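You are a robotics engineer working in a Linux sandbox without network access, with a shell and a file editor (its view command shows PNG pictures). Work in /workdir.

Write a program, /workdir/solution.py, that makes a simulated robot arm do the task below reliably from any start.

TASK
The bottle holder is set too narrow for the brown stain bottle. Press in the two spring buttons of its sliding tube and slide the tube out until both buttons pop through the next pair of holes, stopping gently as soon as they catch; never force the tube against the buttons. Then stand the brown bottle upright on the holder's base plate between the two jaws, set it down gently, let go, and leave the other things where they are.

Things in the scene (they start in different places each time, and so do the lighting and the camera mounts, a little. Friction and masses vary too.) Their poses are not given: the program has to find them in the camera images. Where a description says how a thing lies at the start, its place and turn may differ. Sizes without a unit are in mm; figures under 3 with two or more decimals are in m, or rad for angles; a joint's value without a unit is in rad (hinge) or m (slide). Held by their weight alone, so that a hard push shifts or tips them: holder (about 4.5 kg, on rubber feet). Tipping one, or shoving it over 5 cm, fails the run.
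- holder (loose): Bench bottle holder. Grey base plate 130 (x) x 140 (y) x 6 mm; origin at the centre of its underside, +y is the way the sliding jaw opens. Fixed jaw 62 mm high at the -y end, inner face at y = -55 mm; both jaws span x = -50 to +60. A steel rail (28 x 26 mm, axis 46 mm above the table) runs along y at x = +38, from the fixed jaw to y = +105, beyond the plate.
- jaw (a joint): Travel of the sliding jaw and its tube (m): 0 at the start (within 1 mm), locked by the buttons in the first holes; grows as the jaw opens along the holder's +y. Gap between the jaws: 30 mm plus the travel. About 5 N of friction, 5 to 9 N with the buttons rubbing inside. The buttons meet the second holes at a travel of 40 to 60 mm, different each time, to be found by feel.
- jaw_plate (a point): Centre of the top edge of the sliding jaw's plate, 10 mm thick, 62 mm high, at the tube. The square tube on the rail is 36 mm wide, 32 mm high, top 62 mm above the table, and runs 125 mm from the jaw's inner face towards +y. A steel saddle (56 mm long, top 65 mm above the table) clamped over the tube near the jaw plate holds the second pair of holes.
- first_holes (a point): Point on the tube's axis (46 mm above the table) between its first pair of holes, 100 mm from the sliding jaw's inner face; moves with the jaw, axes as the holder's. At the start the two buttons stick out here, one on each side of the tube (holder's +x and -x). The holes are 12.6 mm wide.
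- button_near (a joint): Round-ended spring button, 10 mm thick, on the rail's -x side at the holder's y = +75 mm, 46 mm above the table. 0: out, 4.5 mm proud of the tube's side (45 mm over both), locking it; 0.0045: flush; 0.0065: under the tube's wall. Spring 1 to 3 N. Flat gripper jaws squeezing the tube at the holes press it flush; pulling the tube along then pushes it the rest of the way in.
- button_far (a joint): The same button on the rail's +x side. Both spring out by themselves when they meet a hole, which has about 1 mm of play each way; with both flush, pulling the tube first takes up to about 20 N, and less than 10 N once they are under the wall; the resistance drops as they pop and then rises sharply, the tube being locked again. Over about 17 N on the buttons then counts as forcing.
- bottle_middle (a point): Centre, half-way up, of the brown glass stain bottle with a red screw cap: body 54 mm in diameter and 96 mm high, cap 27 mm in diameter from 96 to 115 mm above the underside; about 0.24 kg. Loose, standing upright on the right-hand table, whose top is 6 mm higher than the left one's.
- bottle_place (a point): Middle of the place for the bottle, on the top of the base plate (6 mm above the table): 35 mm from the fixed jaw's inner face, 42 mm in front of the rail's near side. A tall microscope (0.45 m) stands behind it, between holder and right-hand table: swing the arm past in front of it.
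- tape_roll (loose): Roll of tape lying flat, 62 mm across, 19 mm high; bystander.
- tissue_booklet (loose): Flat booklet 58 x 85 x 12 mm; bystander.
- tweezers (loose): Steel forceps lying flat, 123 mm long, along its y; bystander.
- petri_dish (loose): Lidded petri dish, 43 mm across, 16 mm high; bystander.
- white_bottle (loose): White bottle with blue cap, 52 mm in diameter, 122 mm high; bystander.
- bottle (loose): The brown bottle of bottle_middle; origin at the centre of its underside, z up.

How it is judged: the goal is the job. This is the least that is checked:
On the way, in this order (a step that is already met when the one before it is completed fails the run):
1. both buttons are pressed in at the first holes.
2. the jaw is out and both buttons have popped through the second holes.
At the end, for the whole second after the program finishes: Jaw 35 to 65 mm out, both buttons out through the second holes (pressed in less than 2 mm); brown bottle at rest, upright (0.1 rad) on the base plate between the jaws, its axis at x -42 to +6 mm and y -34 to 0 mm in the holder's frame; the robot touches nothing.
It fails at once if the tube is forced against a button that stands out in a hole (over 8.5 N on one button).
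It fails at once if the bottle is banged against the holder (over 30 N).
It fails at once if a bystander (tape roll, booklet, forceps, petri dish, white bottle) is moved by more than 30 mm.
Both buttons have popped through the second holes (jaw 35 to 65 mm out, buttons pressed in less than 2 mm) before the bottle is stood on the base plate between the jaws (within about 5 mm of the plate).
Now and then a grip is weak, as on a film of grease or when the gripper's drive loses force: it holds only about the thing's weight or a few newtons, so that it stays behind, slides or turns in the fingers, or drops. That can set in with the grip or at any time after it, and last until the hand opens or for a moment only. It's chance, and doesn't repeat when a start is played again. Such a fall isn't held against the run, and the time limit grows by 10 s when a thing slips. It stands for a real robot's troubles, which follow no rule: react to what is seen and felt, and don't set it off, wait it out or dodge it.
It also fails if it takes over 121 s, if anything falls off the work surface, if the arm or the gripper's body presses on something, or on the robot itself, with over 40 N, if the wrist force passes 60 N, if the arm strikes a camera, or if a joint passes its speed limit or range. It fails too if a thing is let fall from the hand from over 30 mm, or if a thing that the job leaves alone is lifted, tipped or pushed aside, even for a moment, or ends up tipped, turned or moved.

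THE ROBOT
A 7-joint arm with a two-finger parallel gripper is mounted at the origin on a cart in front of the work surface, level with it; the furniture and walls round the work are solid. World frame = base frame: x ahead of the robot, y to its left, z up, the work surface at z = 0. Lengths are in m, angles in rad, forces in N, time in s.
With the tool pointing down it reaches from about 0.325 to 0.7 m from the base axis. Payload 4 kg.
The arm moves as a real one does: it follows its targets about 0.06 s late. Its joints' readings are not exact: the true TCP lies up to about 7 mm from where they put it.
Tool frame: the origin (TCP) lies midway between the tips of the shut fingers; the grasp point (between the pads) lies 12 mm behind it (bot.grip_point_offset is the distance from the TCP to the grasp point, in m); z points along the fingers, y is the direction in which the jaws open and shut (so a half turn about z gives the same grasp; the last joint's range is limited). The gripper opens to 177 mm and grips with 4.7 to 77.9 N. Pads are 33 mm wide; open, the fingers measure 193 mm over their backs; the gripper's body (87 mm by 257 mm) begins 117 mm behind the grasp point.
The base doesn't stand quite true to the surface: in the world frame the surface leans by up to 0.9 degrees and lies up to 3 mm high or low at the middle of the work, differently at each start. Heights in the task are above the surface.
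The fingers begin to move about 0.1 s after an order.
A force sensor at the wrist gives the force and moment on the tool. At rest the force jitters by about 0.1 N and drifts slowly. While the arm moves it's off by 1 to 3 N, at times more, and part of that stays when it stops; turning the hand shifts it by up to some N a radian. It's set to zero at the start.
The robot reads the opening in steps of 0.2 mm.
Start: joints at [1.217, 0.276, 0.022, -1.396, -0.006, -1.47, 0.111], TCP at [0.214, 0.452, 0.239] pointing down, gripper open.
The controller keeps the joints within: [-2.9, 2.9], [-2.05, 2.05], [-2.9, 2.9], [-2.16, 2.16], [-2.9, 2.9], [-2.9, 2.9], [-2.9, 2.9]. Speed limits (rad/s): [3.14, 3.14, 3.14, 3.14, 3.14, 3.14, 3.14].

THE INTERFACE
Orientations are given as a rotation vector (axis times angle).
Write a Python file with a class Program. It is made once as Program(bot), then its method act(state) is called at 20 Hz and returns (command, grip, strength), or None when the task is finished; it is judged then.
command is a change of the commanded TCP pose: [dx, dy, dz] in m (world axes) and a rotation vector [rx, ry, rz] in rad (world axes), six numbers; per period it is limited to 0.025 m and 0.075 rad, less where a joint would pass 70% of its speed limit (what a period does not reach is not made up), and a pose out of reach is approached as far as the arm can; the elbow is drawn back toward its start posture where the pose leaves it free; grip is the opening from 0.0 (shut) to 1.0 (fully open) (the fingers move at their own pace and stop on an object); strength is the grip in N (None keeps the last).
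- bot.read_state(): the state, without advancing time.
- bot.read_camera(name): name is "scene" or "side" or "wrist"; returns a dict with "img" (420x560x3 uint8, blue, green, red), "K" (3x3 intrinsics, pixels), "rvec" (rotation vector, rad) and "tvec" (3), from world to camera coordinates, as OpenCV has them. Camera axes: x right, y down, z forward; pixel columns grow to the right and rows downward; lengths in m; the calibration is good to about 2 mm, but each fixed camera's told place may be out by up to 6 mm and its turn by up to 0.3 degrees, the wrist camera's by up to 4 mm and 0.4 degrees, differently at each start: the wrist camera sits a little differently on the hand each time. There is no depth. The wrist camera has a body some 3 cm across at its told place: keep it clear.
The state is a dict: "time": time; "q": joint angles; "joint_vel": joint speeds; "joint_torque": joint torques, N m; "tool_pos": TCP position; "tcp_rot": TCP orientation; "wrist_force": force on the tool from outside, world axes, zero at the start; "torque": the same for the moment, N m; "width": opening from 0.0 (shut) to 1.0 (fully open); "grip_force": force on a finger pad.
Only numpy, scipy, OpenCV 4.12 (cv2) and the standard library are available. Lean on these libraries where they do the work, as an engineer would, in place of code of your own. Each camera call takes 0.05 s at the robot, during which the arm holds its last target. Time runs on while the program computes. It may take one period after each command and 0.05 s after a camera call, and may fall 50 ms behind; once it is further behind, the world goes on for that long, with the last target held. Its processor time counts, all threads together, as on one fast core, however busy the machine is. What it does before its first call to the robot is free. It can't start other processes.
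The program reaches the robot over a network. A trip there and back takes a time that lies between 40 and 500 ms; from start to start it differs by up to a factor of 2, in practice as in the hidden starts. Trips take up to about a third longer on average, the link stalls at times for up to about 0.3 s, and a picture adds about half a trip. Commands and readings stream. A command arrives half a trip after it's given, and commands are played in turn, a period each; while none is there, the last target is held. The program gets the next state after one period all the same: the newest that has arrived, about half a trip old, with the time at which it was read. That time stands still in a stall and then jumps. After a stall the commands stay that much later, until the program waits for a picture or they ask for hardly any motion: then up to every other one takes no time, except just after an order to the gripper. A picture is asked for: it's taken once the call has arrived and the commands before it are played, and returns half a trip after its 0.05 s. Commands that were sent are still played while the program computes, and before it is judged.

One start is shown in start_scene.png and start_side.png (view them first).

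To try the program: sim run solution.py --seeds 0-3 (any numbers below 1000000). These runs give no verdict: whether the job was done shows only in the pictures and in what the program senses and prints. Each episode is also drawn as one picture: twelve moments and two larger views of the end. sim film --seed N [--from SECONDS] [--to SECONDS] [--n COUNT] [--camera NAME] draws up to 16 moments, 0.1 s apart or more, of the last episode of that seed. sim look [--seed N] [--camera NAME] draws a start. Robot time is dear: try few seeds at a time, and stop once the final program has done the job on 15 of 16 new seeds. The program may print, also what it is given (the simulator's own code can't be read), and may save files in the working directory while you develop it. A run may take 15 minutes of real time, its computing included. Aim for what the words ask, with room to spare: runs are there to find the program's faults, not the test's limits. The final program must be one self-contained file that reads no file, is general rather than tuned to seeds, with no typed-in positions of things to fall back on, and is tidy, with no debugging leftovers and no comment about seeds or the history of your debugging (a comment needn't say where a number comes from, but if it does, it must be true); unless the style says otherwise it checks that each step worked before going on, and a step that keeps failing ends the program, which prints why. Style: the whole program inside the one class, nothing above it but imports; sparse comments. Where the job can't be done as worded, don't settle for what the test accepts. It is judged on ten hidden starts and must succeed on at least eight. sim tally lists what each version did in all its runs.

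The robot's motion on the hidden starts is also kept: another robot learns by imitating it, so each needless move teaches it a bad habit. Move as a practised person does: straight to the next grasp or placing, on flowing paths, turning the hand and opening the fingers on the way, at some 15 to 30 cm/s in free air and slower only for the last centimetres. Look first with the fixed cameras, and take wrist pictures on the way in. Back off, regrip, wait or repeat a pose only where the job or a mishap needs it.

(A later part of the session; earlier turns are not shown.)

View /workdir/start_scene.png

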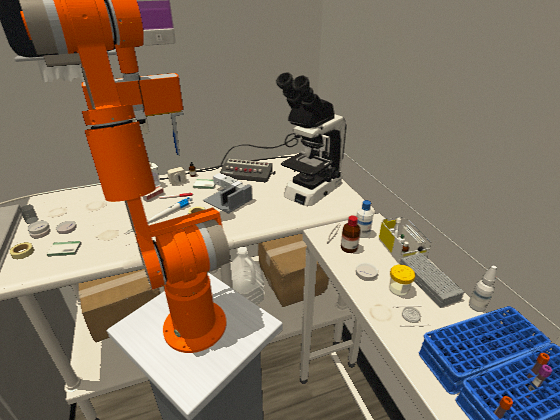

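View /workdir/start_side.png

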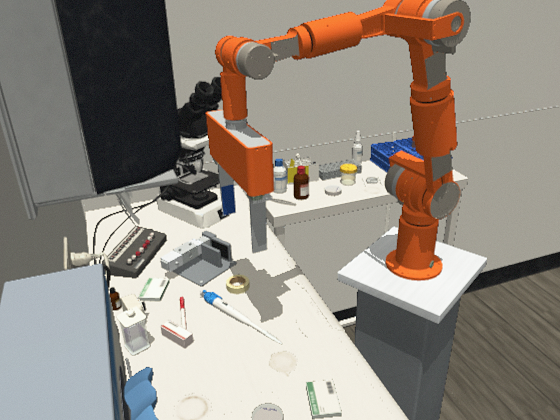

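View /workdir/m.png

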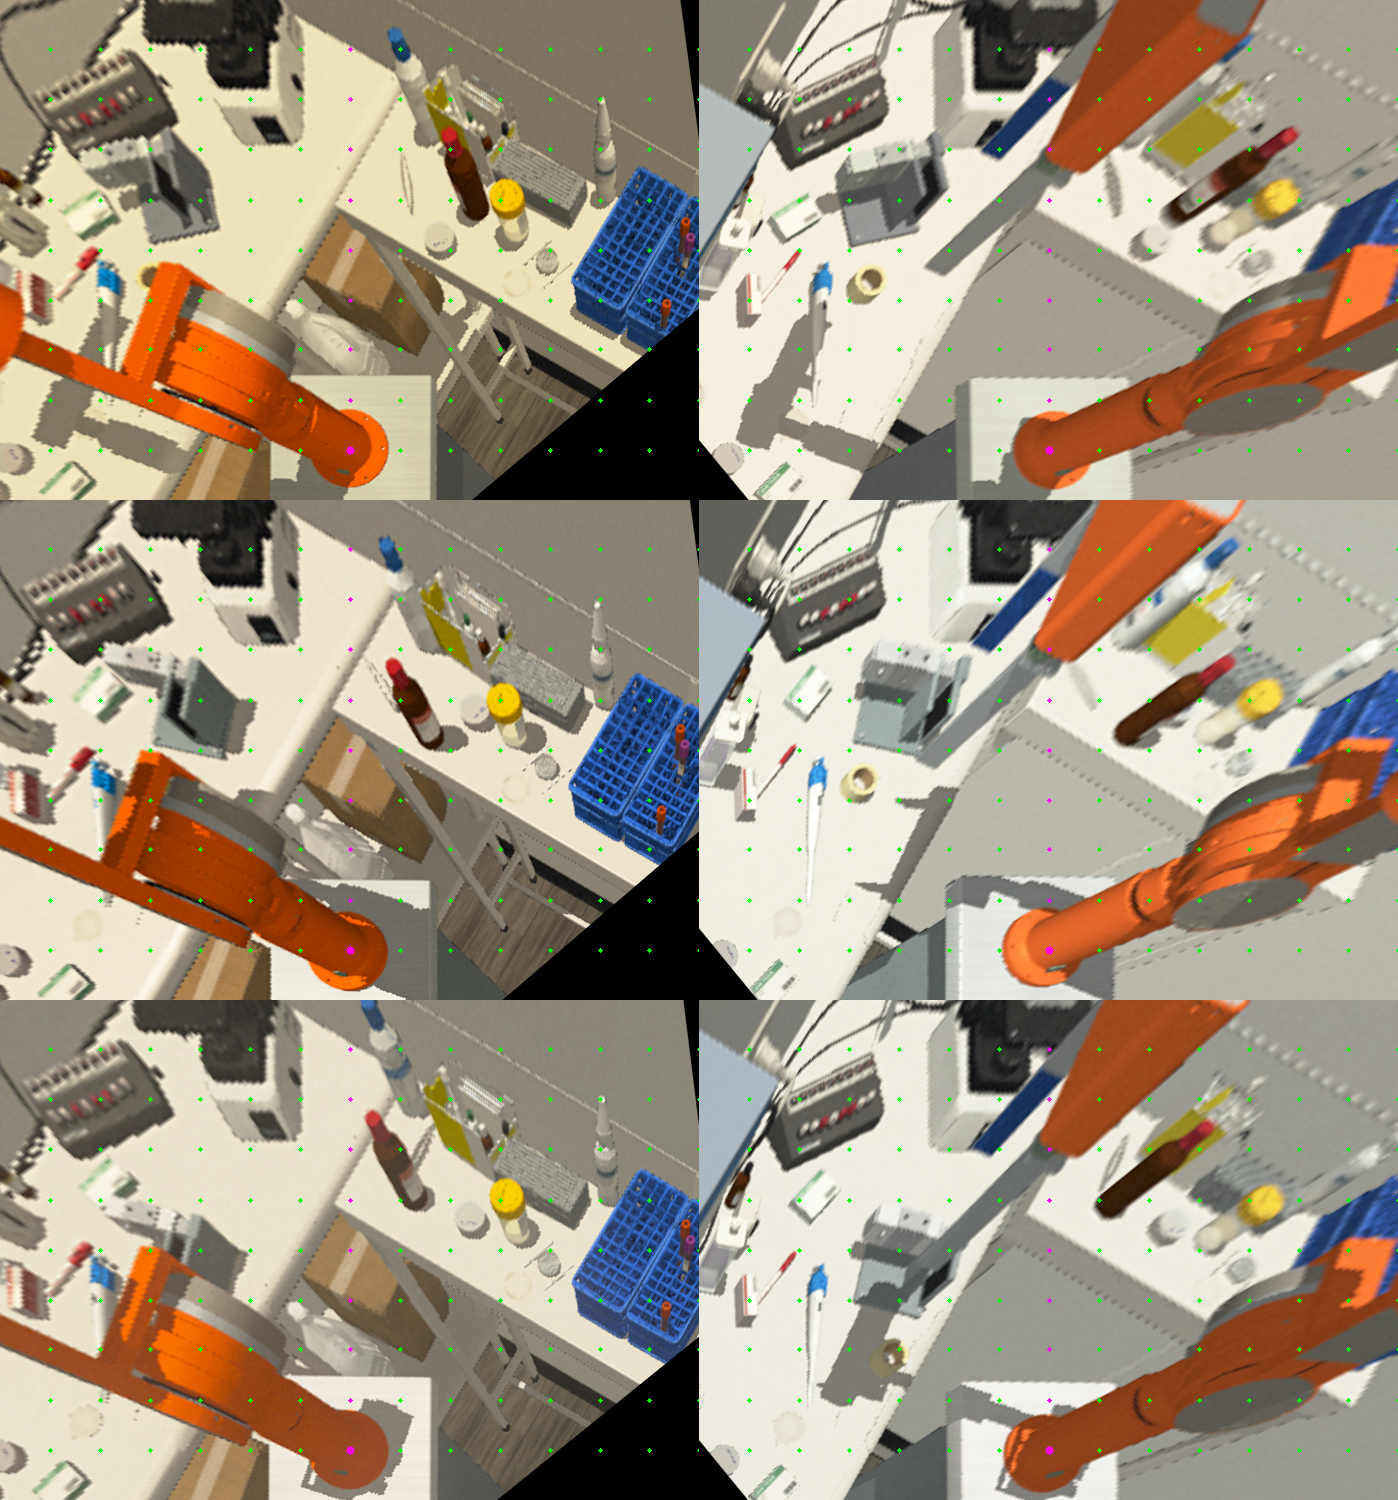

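```bash
cd /workdir; cat > c0.py <<'E'
import pickle,cv2,numpy as np,time,glob
from scipy.spatial.transform import Rotation as R
cv2.setNumThreads(1)
res=0.004; N=192; o=np.array([0.0,0.0])
def proj(c):
    return c['K']@np.c_[R.from_rotvec(c['rvec']).as_matrix(),c['tvec']]
def field(c,z):
    A=np.array([[res/2,0,o[0]],[0,res/2,o[1]],[0,0,z],[0,0,1]])
    g=np.log(cv2.cvtColor(c['img'],cv2.COLOR_BGR2GRAY).astype(np.float32)+20)
    hsv=cv2.cvtColor(c['img'],cv2.COLOR_BGR2HSV)
    ok=cv2.erode((hsv[...,1]<130).astype(np.uint8)|(hsv[...,2]<50),np.ones((3,3),np.uint8),borderValue=0).astype(np.float32)
    H=proj(c)@A
    w=lambda a:cv2.warpPerspective(a,H,(2*N,2*N),flags=cv2.WARP_INVERSE_MAP|cv2.INTER_LINEAR)
    g=cv2.GaussianBlur(w(g),(0,0),1.0)
    G=cv2.Sobel(g,-1,1,0)/8+1j*cv2.Sobel(g,-1,0,1)/8
    f=G*G/(abs(G)**2+0.025**2)*(w(ok)>.99)
    return f[::2,::2].astype(np.complex64)
rect=lambda x0,x1,y0,y1:[((x0,y0),(x1,y0)),((x1,y0),(x1,y1)),((x1,y1),(x0,y1)),((x0,y1),(x0,y0))]
L={0.006:[((-65,-70),(-65,70)),((-65,70),(20,70))],0.062:rect(-50,60,-65,-55)+rect(-50,60,-25,-15)+rect(20,56,-15,100)}
def search(cams):
    F={z:sum(field(c,z) for c in cams) for z in L}
    P={z:[np.pad(f.real,40),np.pad(f.imag,40)] for z,f in F.items()}
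    out=[]
    yaws=np.radians(np.arange(0,360,5))
    S=np.zeros((len(yaws),N,N),np.float32)
    for k,a in enumerate(yaws):
        e=np.exp(1j*a)
        for z,ls in L.items():
            M=P[z][0]*np.float32(np.cos(2*a))+P[z][1]*np.float32(np.sin(2*a))
            for p,q in ls:
                p=complex(*p);q=complex(*q); n=int(abs(q-p)/10)
                for t in (np.arange(n)+.5)/n:
                    u=(p+(q-p)*t)*e/1000/res; i,j=round(u.imag)+40,round(u.real)+40
                    if p.real==q.real: S[k]+=M[i:i+N,j:j+N]
                    else: S[k]-=M[i:i+N,j:j+N]
    for _ in range(4):
        k,i,j=np.unravel_index(S.argmax(),S.shape)
        out.append((round(j*res+o[0],3),round(i*res+o[1],3),round(np.degrees(yaws[k])),round(float(S.max()),1)))
        for kk in range(k-3,k+4): S[kk%len(yaws),max(i-4,0):i+5,max(j-4,0):j+5]=0
    return out
if __name__=='__main__':
  for f in sorted(glob.glob('data/s*.pkl')):
    d=pickle.load(open(f,'rb'));t=time.process_time()
    print(f,search([d['scene'],d['side'],d['wrist']]),time.process_time()-t)
    print(f,search([d['scene'],d['side']]))
E
python3 c0.py
```

```text
data/s0.pkl [(np.float64(0.484), np.float64(0.344), 10, 123.0), (np.float64(0.456), np.float64(0.336), 15, 92.0), (np.float64(0.492), np.float64(0.312), 10, 87.0), (np.float64(0.492), np.float64(0.332), 100, 81.4)] 0.294344347
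data/s0.pkl [(np.float64(0.488), np.float64(0.344), 10, 97.3), (np.float64(0.456), np.float64(0.336), 15, 72.6), (np.float64(0.496), np.float64(0.304), 10, 62.9), (np.float64(0.516), np.float64(0.268), 195, 60.9)]
data/s1.pkl [(np.float64(0.46), np.float64(0.312), 350, 136.8), (np.float64(0.428), np.float64(0.316), 350, 107.8), (np.float64(0.452), np.float64(0.272), 345, 79.2), (np.float64(0.456), np.float64(0.292), 345, 72.0)] 0.26450782699999986
data/s1.pkl [(np.float64(0.46), np.float64(0.312), 345, 92.9), (np.float64(0.424), np.float64(0.324), 345, 76.8), (np.float64(0.46), np.float64(0.272), 350, 54.3), (np.float64(0.404), np.float64(0.324), 0, 52.2)]
data/s2.pkl [(np.float64(0.348), np.float64(0.308), 345, 77.9), (np.float64(0.328), np.float64(0.276), 335, 56.6), (np.float64(0.284), np.float64(0.296), 335, 52.6), (np.float64(0.668), np.float64(0.18), 270, 51.2)] 0.25694803099999985
data/s2.pkl [(np.float64(0.34), np.float64(0.312), 345, 54.3), (np.float64(0.668), np.float64(0.18), 270, 51.2), (np.float64(0.68), np.float64(0.524), 295, 50.1), (np.float64(0.688), np.float64(0.504), 295, 45.1)]
data/s3.pkl [(np.float64(0.456), np.float64(0.26), 5, 111.2), (np.float64(0.416), np.float64(0.256), 0, 71.9), (np.float64(0.456), np.float64(0.22), 0, 70.2), (np.float64(0.456), np.float64(0.24), 90, 67.8)] 0.24142755400000038
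data/s3.pkl [(np.float64(0.456), np.float64(0.256), 0, 89.6), (np.float64(0.416), np.float64(0.256), 0, 68.8), (np.float64(0.456), np.float64(0.22), 0, 56.4), (np.float64(0.456), np.float64(0.24), 90, 52.0)]
```

```bash
cd /workdir; cat > probe1.py <<'E'
import numpy as np, pickle, os, time, sys
from scipy.spatial.transform import Rotation as R
E
sed -n '1,/^if __name__/p' c0.py | grep -v '^if __name__' >> probe1.py; cat >> probe1.py <<'E'
def down(yaw): return R.from_rotvec([0,0,yaw])*R.from_rotvec([np.pi,0,0])
class Program:
    def __init__(s,bot):
        s.bot=bot; s.g=s.run(); s.grip=1.0; s.F=20; s.d={'log':[],'pics':[]}
    def act(s,st):
        s.st=st
        c=next(s.g,None)
        s.d['log'].append((st,s.p.copy(),s.grip))
        if c is None:
            pickle.dump(s.d,open(f'/workdir/data/p{int(abs(s.h[0]*1e3))}_{int(s.h[1]*1e3)}.pkl','wb')); return None
        return c,s.grip,s.F
    def pic(s,n):
        c=s.bot.read_camera(n); s.d['pics'].append((n,c,s.bot.read_state())); return c
    def move(s,p,r,v=0.2):
        p0,r0=s.p,s.r; dr=(r*r0.inv()).as_rotvec()
        n=int(max(np.linalg.norm(p-p0)/v*1.5,np.linalg.norm(dr)/0.6,0.5)*20)
        for k in range(1,n+1):
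            t=k/n; u=t*t*(3-2*t); pn=p0+(p-p0)*u; rn=R.from_rotvec(dr*u)*r0
            c=np.r_[pn-s.p,(rn*s.r.inv()).as_rotvec()]; s.p,s.r=pn,rn; yield c
    def wait(s,n):
        for _ in range(n): yield np.zeros(6)
    def run(s):
        s.p=s.st['tool_pos'].copy(); s.r=R.from_rotvec(s.st['tcp_rot'])
        cams=[s.pic(n) for n in ('scene','side','wrist')]
        s.h=h=search(cams)[0]; print(h); a=np.radians(h[2]); s.d['h']=h
        W=lambda x,y,z:R.from_rotvec([0,0,a]).apply([x,y,z])+[h[0],h[1],0]
        r=down(a+np.pi/2)
        s.grip=0.5
        yield from s.move(W(.038,.07,.15),r); s.pic('wrist'); yield from s.wait(4); s.pic('wrist')
        yield from s.move(W(.038,.075,.09),r); yield from s.wait(4); s.pic('wrist'); s.pic('side'); s.pic('scene')
        yield from s.move(W(-.02,0,.16),r); yield from s.wait(4); s.pic('wrist')
        yield from s.move(np.array([.42,0,.2]),down(.7)); yield from s.wait(4); s.pic('wrist'); s.pic('side'); s.pic('scene')
        yield from s.move(np.array([.45,-.18,.2]),down(.2)); yield from s.wait(4); s.pic('wrist'); s.pic('side'); s.pic('scene')
E
sim run probe1.py --seeds 1,4; ls data
```

```text
seed 1: ran (15.49 s, 0.15 s of it while the program computed)
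  peaks (forces smoothed over 0.04 s; joint_speed as a share of its limit): {'wrist_N': 1.67, 'joint_speed': 0.22}
  printed:
    (np.float64(0.484), np.float64(0.344), 10, 123.0)
seed 4: ran (16.96 s, 0.13 s of it while the program computed)
  peaks (forces smoothed over 0.04 s; joint_speed as a share of its limit): {'wrist_N': 1.58, 'joint_speed': 0.16}
  printed:
    (np.float64(0.476), np.float64(0.328), 350, 142.3)
seed 1 drawn, picture: /workdir/pics/film_6_1.png
seed 4 drawn, picture: /workdir/pics/film_6_4.png
2 run
p476_328.pkl
p484_344.pkl
s0.pkl
s1.pkl
s2.pkl
s3.pkl
```

```bash
cd /workdir; python3 -c "
import pickle,cv2,numpy as np
for f,o in (('p476_328','m.png'),('p484_344','m2.png')):
  d=pickle.load(open(f'data/{f}.pkl','rb'))
  im=[c['img'] for n,c,s in d['pics'][3:]]
  cv2.imwrite(o,np.vstack([np.hstack(im[3*k:3*k+3]) for k in range(4)]))
cv2.imwrite('m3.png',cv2.resize(im[2],None,fx=3,fy=3,interpolation=cv2.INTER_CUBIC))"
```

View /workdir/m.png

View /workdir/m3.png

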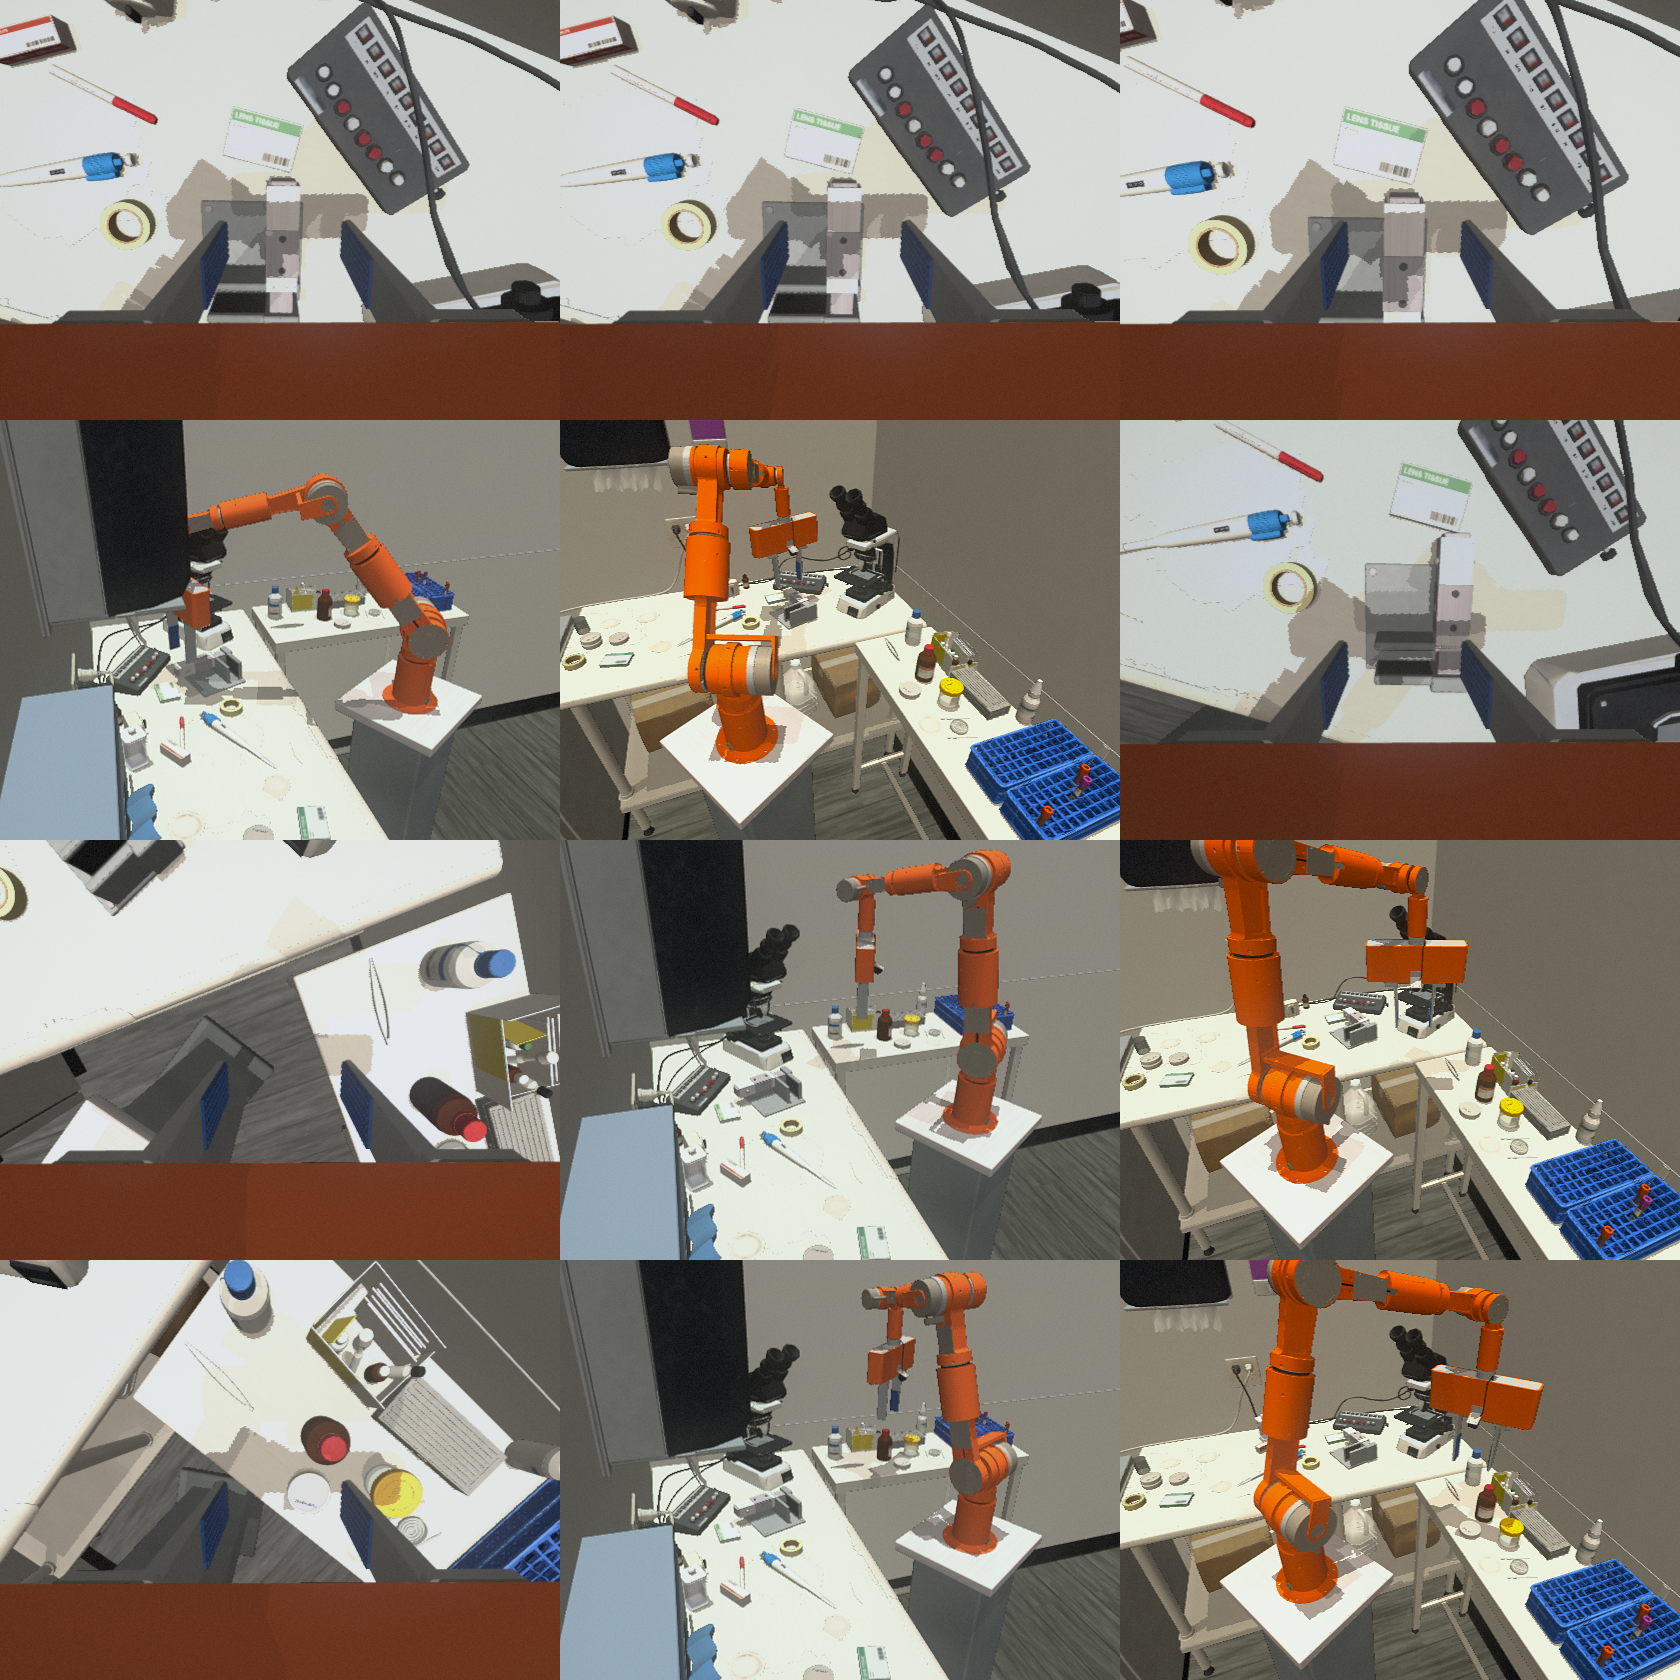

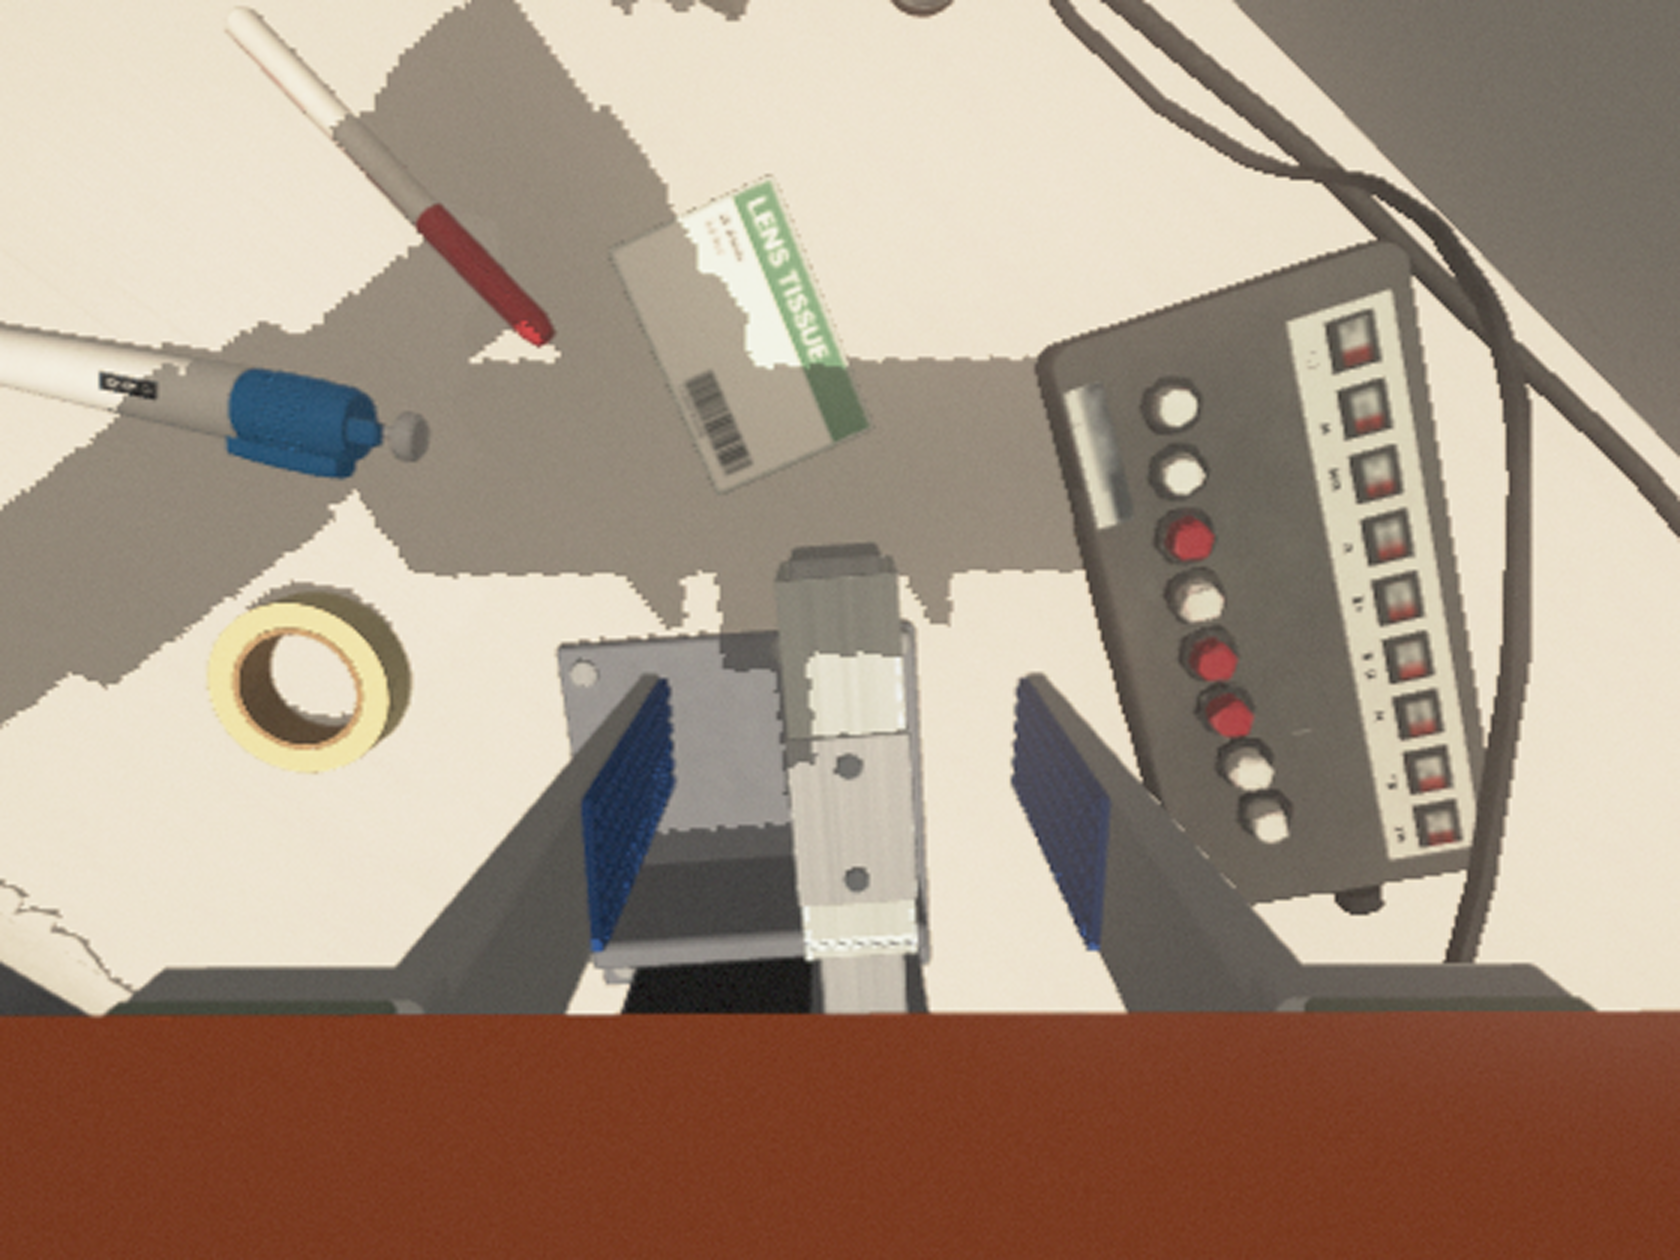

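```bash
cd /workdir; cat > v2.py <<'E'
import pickle,cv2,numpy as np,glob
from scipy.spatial.transform import Rotation as R
rows=[]
for f in ('p476_328','p484_344'):
  d=pickle.load(open(f'data/{f}.pkl','rb')); h=d['h']; row=[]
  for k,z in ((8,.062),(8,.006),(2,.062)):
    c=d['pics'][k][1]
    Rm=R.from_rotvec(c['rvec']).as_matrix(); res=.0003
    A=R.from_euler('z',h[2],degrees=True).as_matrix()@np.array([[res,0,-.09],[0,-res,.12],[0,0,z]]); A[:2,2]+=h[:2]
    M=Rm@A; M[:,2]+=c['tvec']
    im=cv2.warpPerspective(c['img'],c['K']@M,(600,700),flags=cv2.WARP_INVERSE_MAP|cv2.INTER_CUBIC)
    for x in range(0,600,100):
      for y in range(0,700,100): cv2.circle(im,(x,y),2,(0,0,255),-1)
    row.append(im)
  rows.append(np.hstack(row))
  L=d['log']
  for st,p,g in L[:60:3]: print(round(st['time'],2),np.round(st['tool_pos']-p,4),round(st['width'],3),np.round(st['wrist_force'],2))
cv2.imwrite('m.png',np.vstack(rows))
row=[]
for f in sorted(glob.glob('data/*.pkl')):
  d=pickle.load(open(f,'rb')); c=d['wrist'] if 'wrist' in d else d['pics'][2][1]
  row.append(cv2.resize(np.hstack([c['img'][215:335,100:190],c['img'][215:335,380:470]]),None,fx=4,fy=4,interpolation=cv2.INTER_CUBIC))
cv2.imwrite('m2.png',np.vstack([np.hstack(row[i:i+2]) for i in (0,2,4)]))
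E
python3 v2.py
```

View /workdir/m.png

View /workdir/m2.png

```text
0.0 [-0.0004  0.0001  0.0001] 1.0 [0. 0. 0.]
1.52 [-0.0059  0.0012  0.0017] 1.0 [0.45 0.16 0.08]
1.68 [-0.0174  0.0036  0.0048] 1.0 [0.38 0.24 0.13]
1.83 [-0.0321  0.0062  0.0095] 0.939 [ 0.41  0.97 -0.18]
1.98 [-0.0435  0.0075  0.0146] 0.785 [0.44 0.34 0.67]
2.12 [-0.0522  0.0091  0.0175] 0.617 [-1.    0.91  0.99]
2.27 [-0.0596  0.0104  0.0197] 0.507 [-0.88  0.56 -0.47]
2.43 [-0.0636  0.0111  0.0209] 0.5 [-0.03 -0.24 -0.1 ]
2.58 [-0.0683  0.0119  0.0223] 0.5 [ 0.22 -0.09 -0.28]
2.73 [-0.0697  0.0121  0.0226] 0.5 [-0.15  0.97  0.27]
2.88 [-0.0682  0.0111  0.0224] 0.5 [-0.42  0.49 -1.06]
3.03 [-0.064   0.0102  0.021 ] 0.5 [-0.24  0.48 -1.44]
3.17 [-0.0602  0.0095  0.02  ] 0.5 [ 0.97 -0.08  1.67]
3.32 [-0.0535  0.0088  0.0183] 0.5 [ 1.99 -0.78  1.65]
3.48 [-0.042   0.0068  0.0152] 0.5 [ 1.13 -0.24 -0.76]
3.62 [-0.0301  0.0038  0.0119] 0.5 [ 0.03  1.35 -0.19]
3.77 [-0.0156 -0.0002  0.0079] 0.5 [ 0.93 -0.27  0.59]
4.41 [ 0.0021 -0.0011  0.0023] 0.5 [ 0.22 -0.25  0.2 ]
5.03 [ 0.0028 -0.0022  0.0085] 0.5 [ 0.3   0.47 -0.21]
5.18 [ 0.0026 -0.0044  0.0323] 0.5 [ 0.37  0.43 -0.27]
0.0 [-0.0004  0.      0.0001] 1.0 [0. 0. 0.]
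1.29 [-0.0064  0.0007  0.0017] 1.0 [-0.18  0.5  -0.13]
1.44 [-0.0186  0.002   0.0052] 1.0 [-0.2   0.73 -0.46]
1.59 [-0.0307  0.0021  0.0103] 0.887 [-1.3   1.56 -1.18]
1.73 [-0.0404  0.0036  0.0147] 0.729 [-0.82  0.89 -0.67]
1.89 [-0.0477  0.0045  0.0169] 0.551 [-0.8   0.11  1.17]
2.04 [-0.0536  0.0051  0.0186] 0.502 [-1.18  0.75  0.12]
2.18 [-0.0582  0.0049  0.0202] 0.5 [ 1.3   1.57 -0.87]
2.34 [-0.0583  0.0047  0.0203] 0.5 [-0.05  1.52  0.29]
2.49 [-0.0581  0.0046  0.0203] 0.5 [ 0.75  1.35 -0.53]
2.63 [-0.0574  0.0045  0.02  ] 0.5 [0.5  0.68 0.61]
2.79 [-0.0511  0.0041  0.0182] 0.5 [-0.34  0.4   1.75]
2.94 [-0.0439  0.0042  0.0163] 0.5 [-0.87 -0.32  0.57]
3.09 [-0.0353  0.0031  0.0138] 0.5 [-0.21  0.43 -2.54]
3.23 [-0.0267  0.0021  0.0113] 0.5 [ 1.66  0.85 -1.73]
3.39 [-0.0115 -0.      0.007 ] 0.5 [ 0.74 -0.45 -0.58]
3.92 [0.0017 0.0007 0.0035] 0.5 [-0.79  0.96 -0.87]
4.42 [0.0019 0.0001 0.0099] 0.5 [-0.19  0.19 -0.49]
4.56 [ 0.0023 -0.0018  0.0336] 0.5 [-0.05  0.46 -0.63]
4.72 [ 0.0029 -0.0037  0.0545] 0.5 [0.15 0.42 1.74]
```

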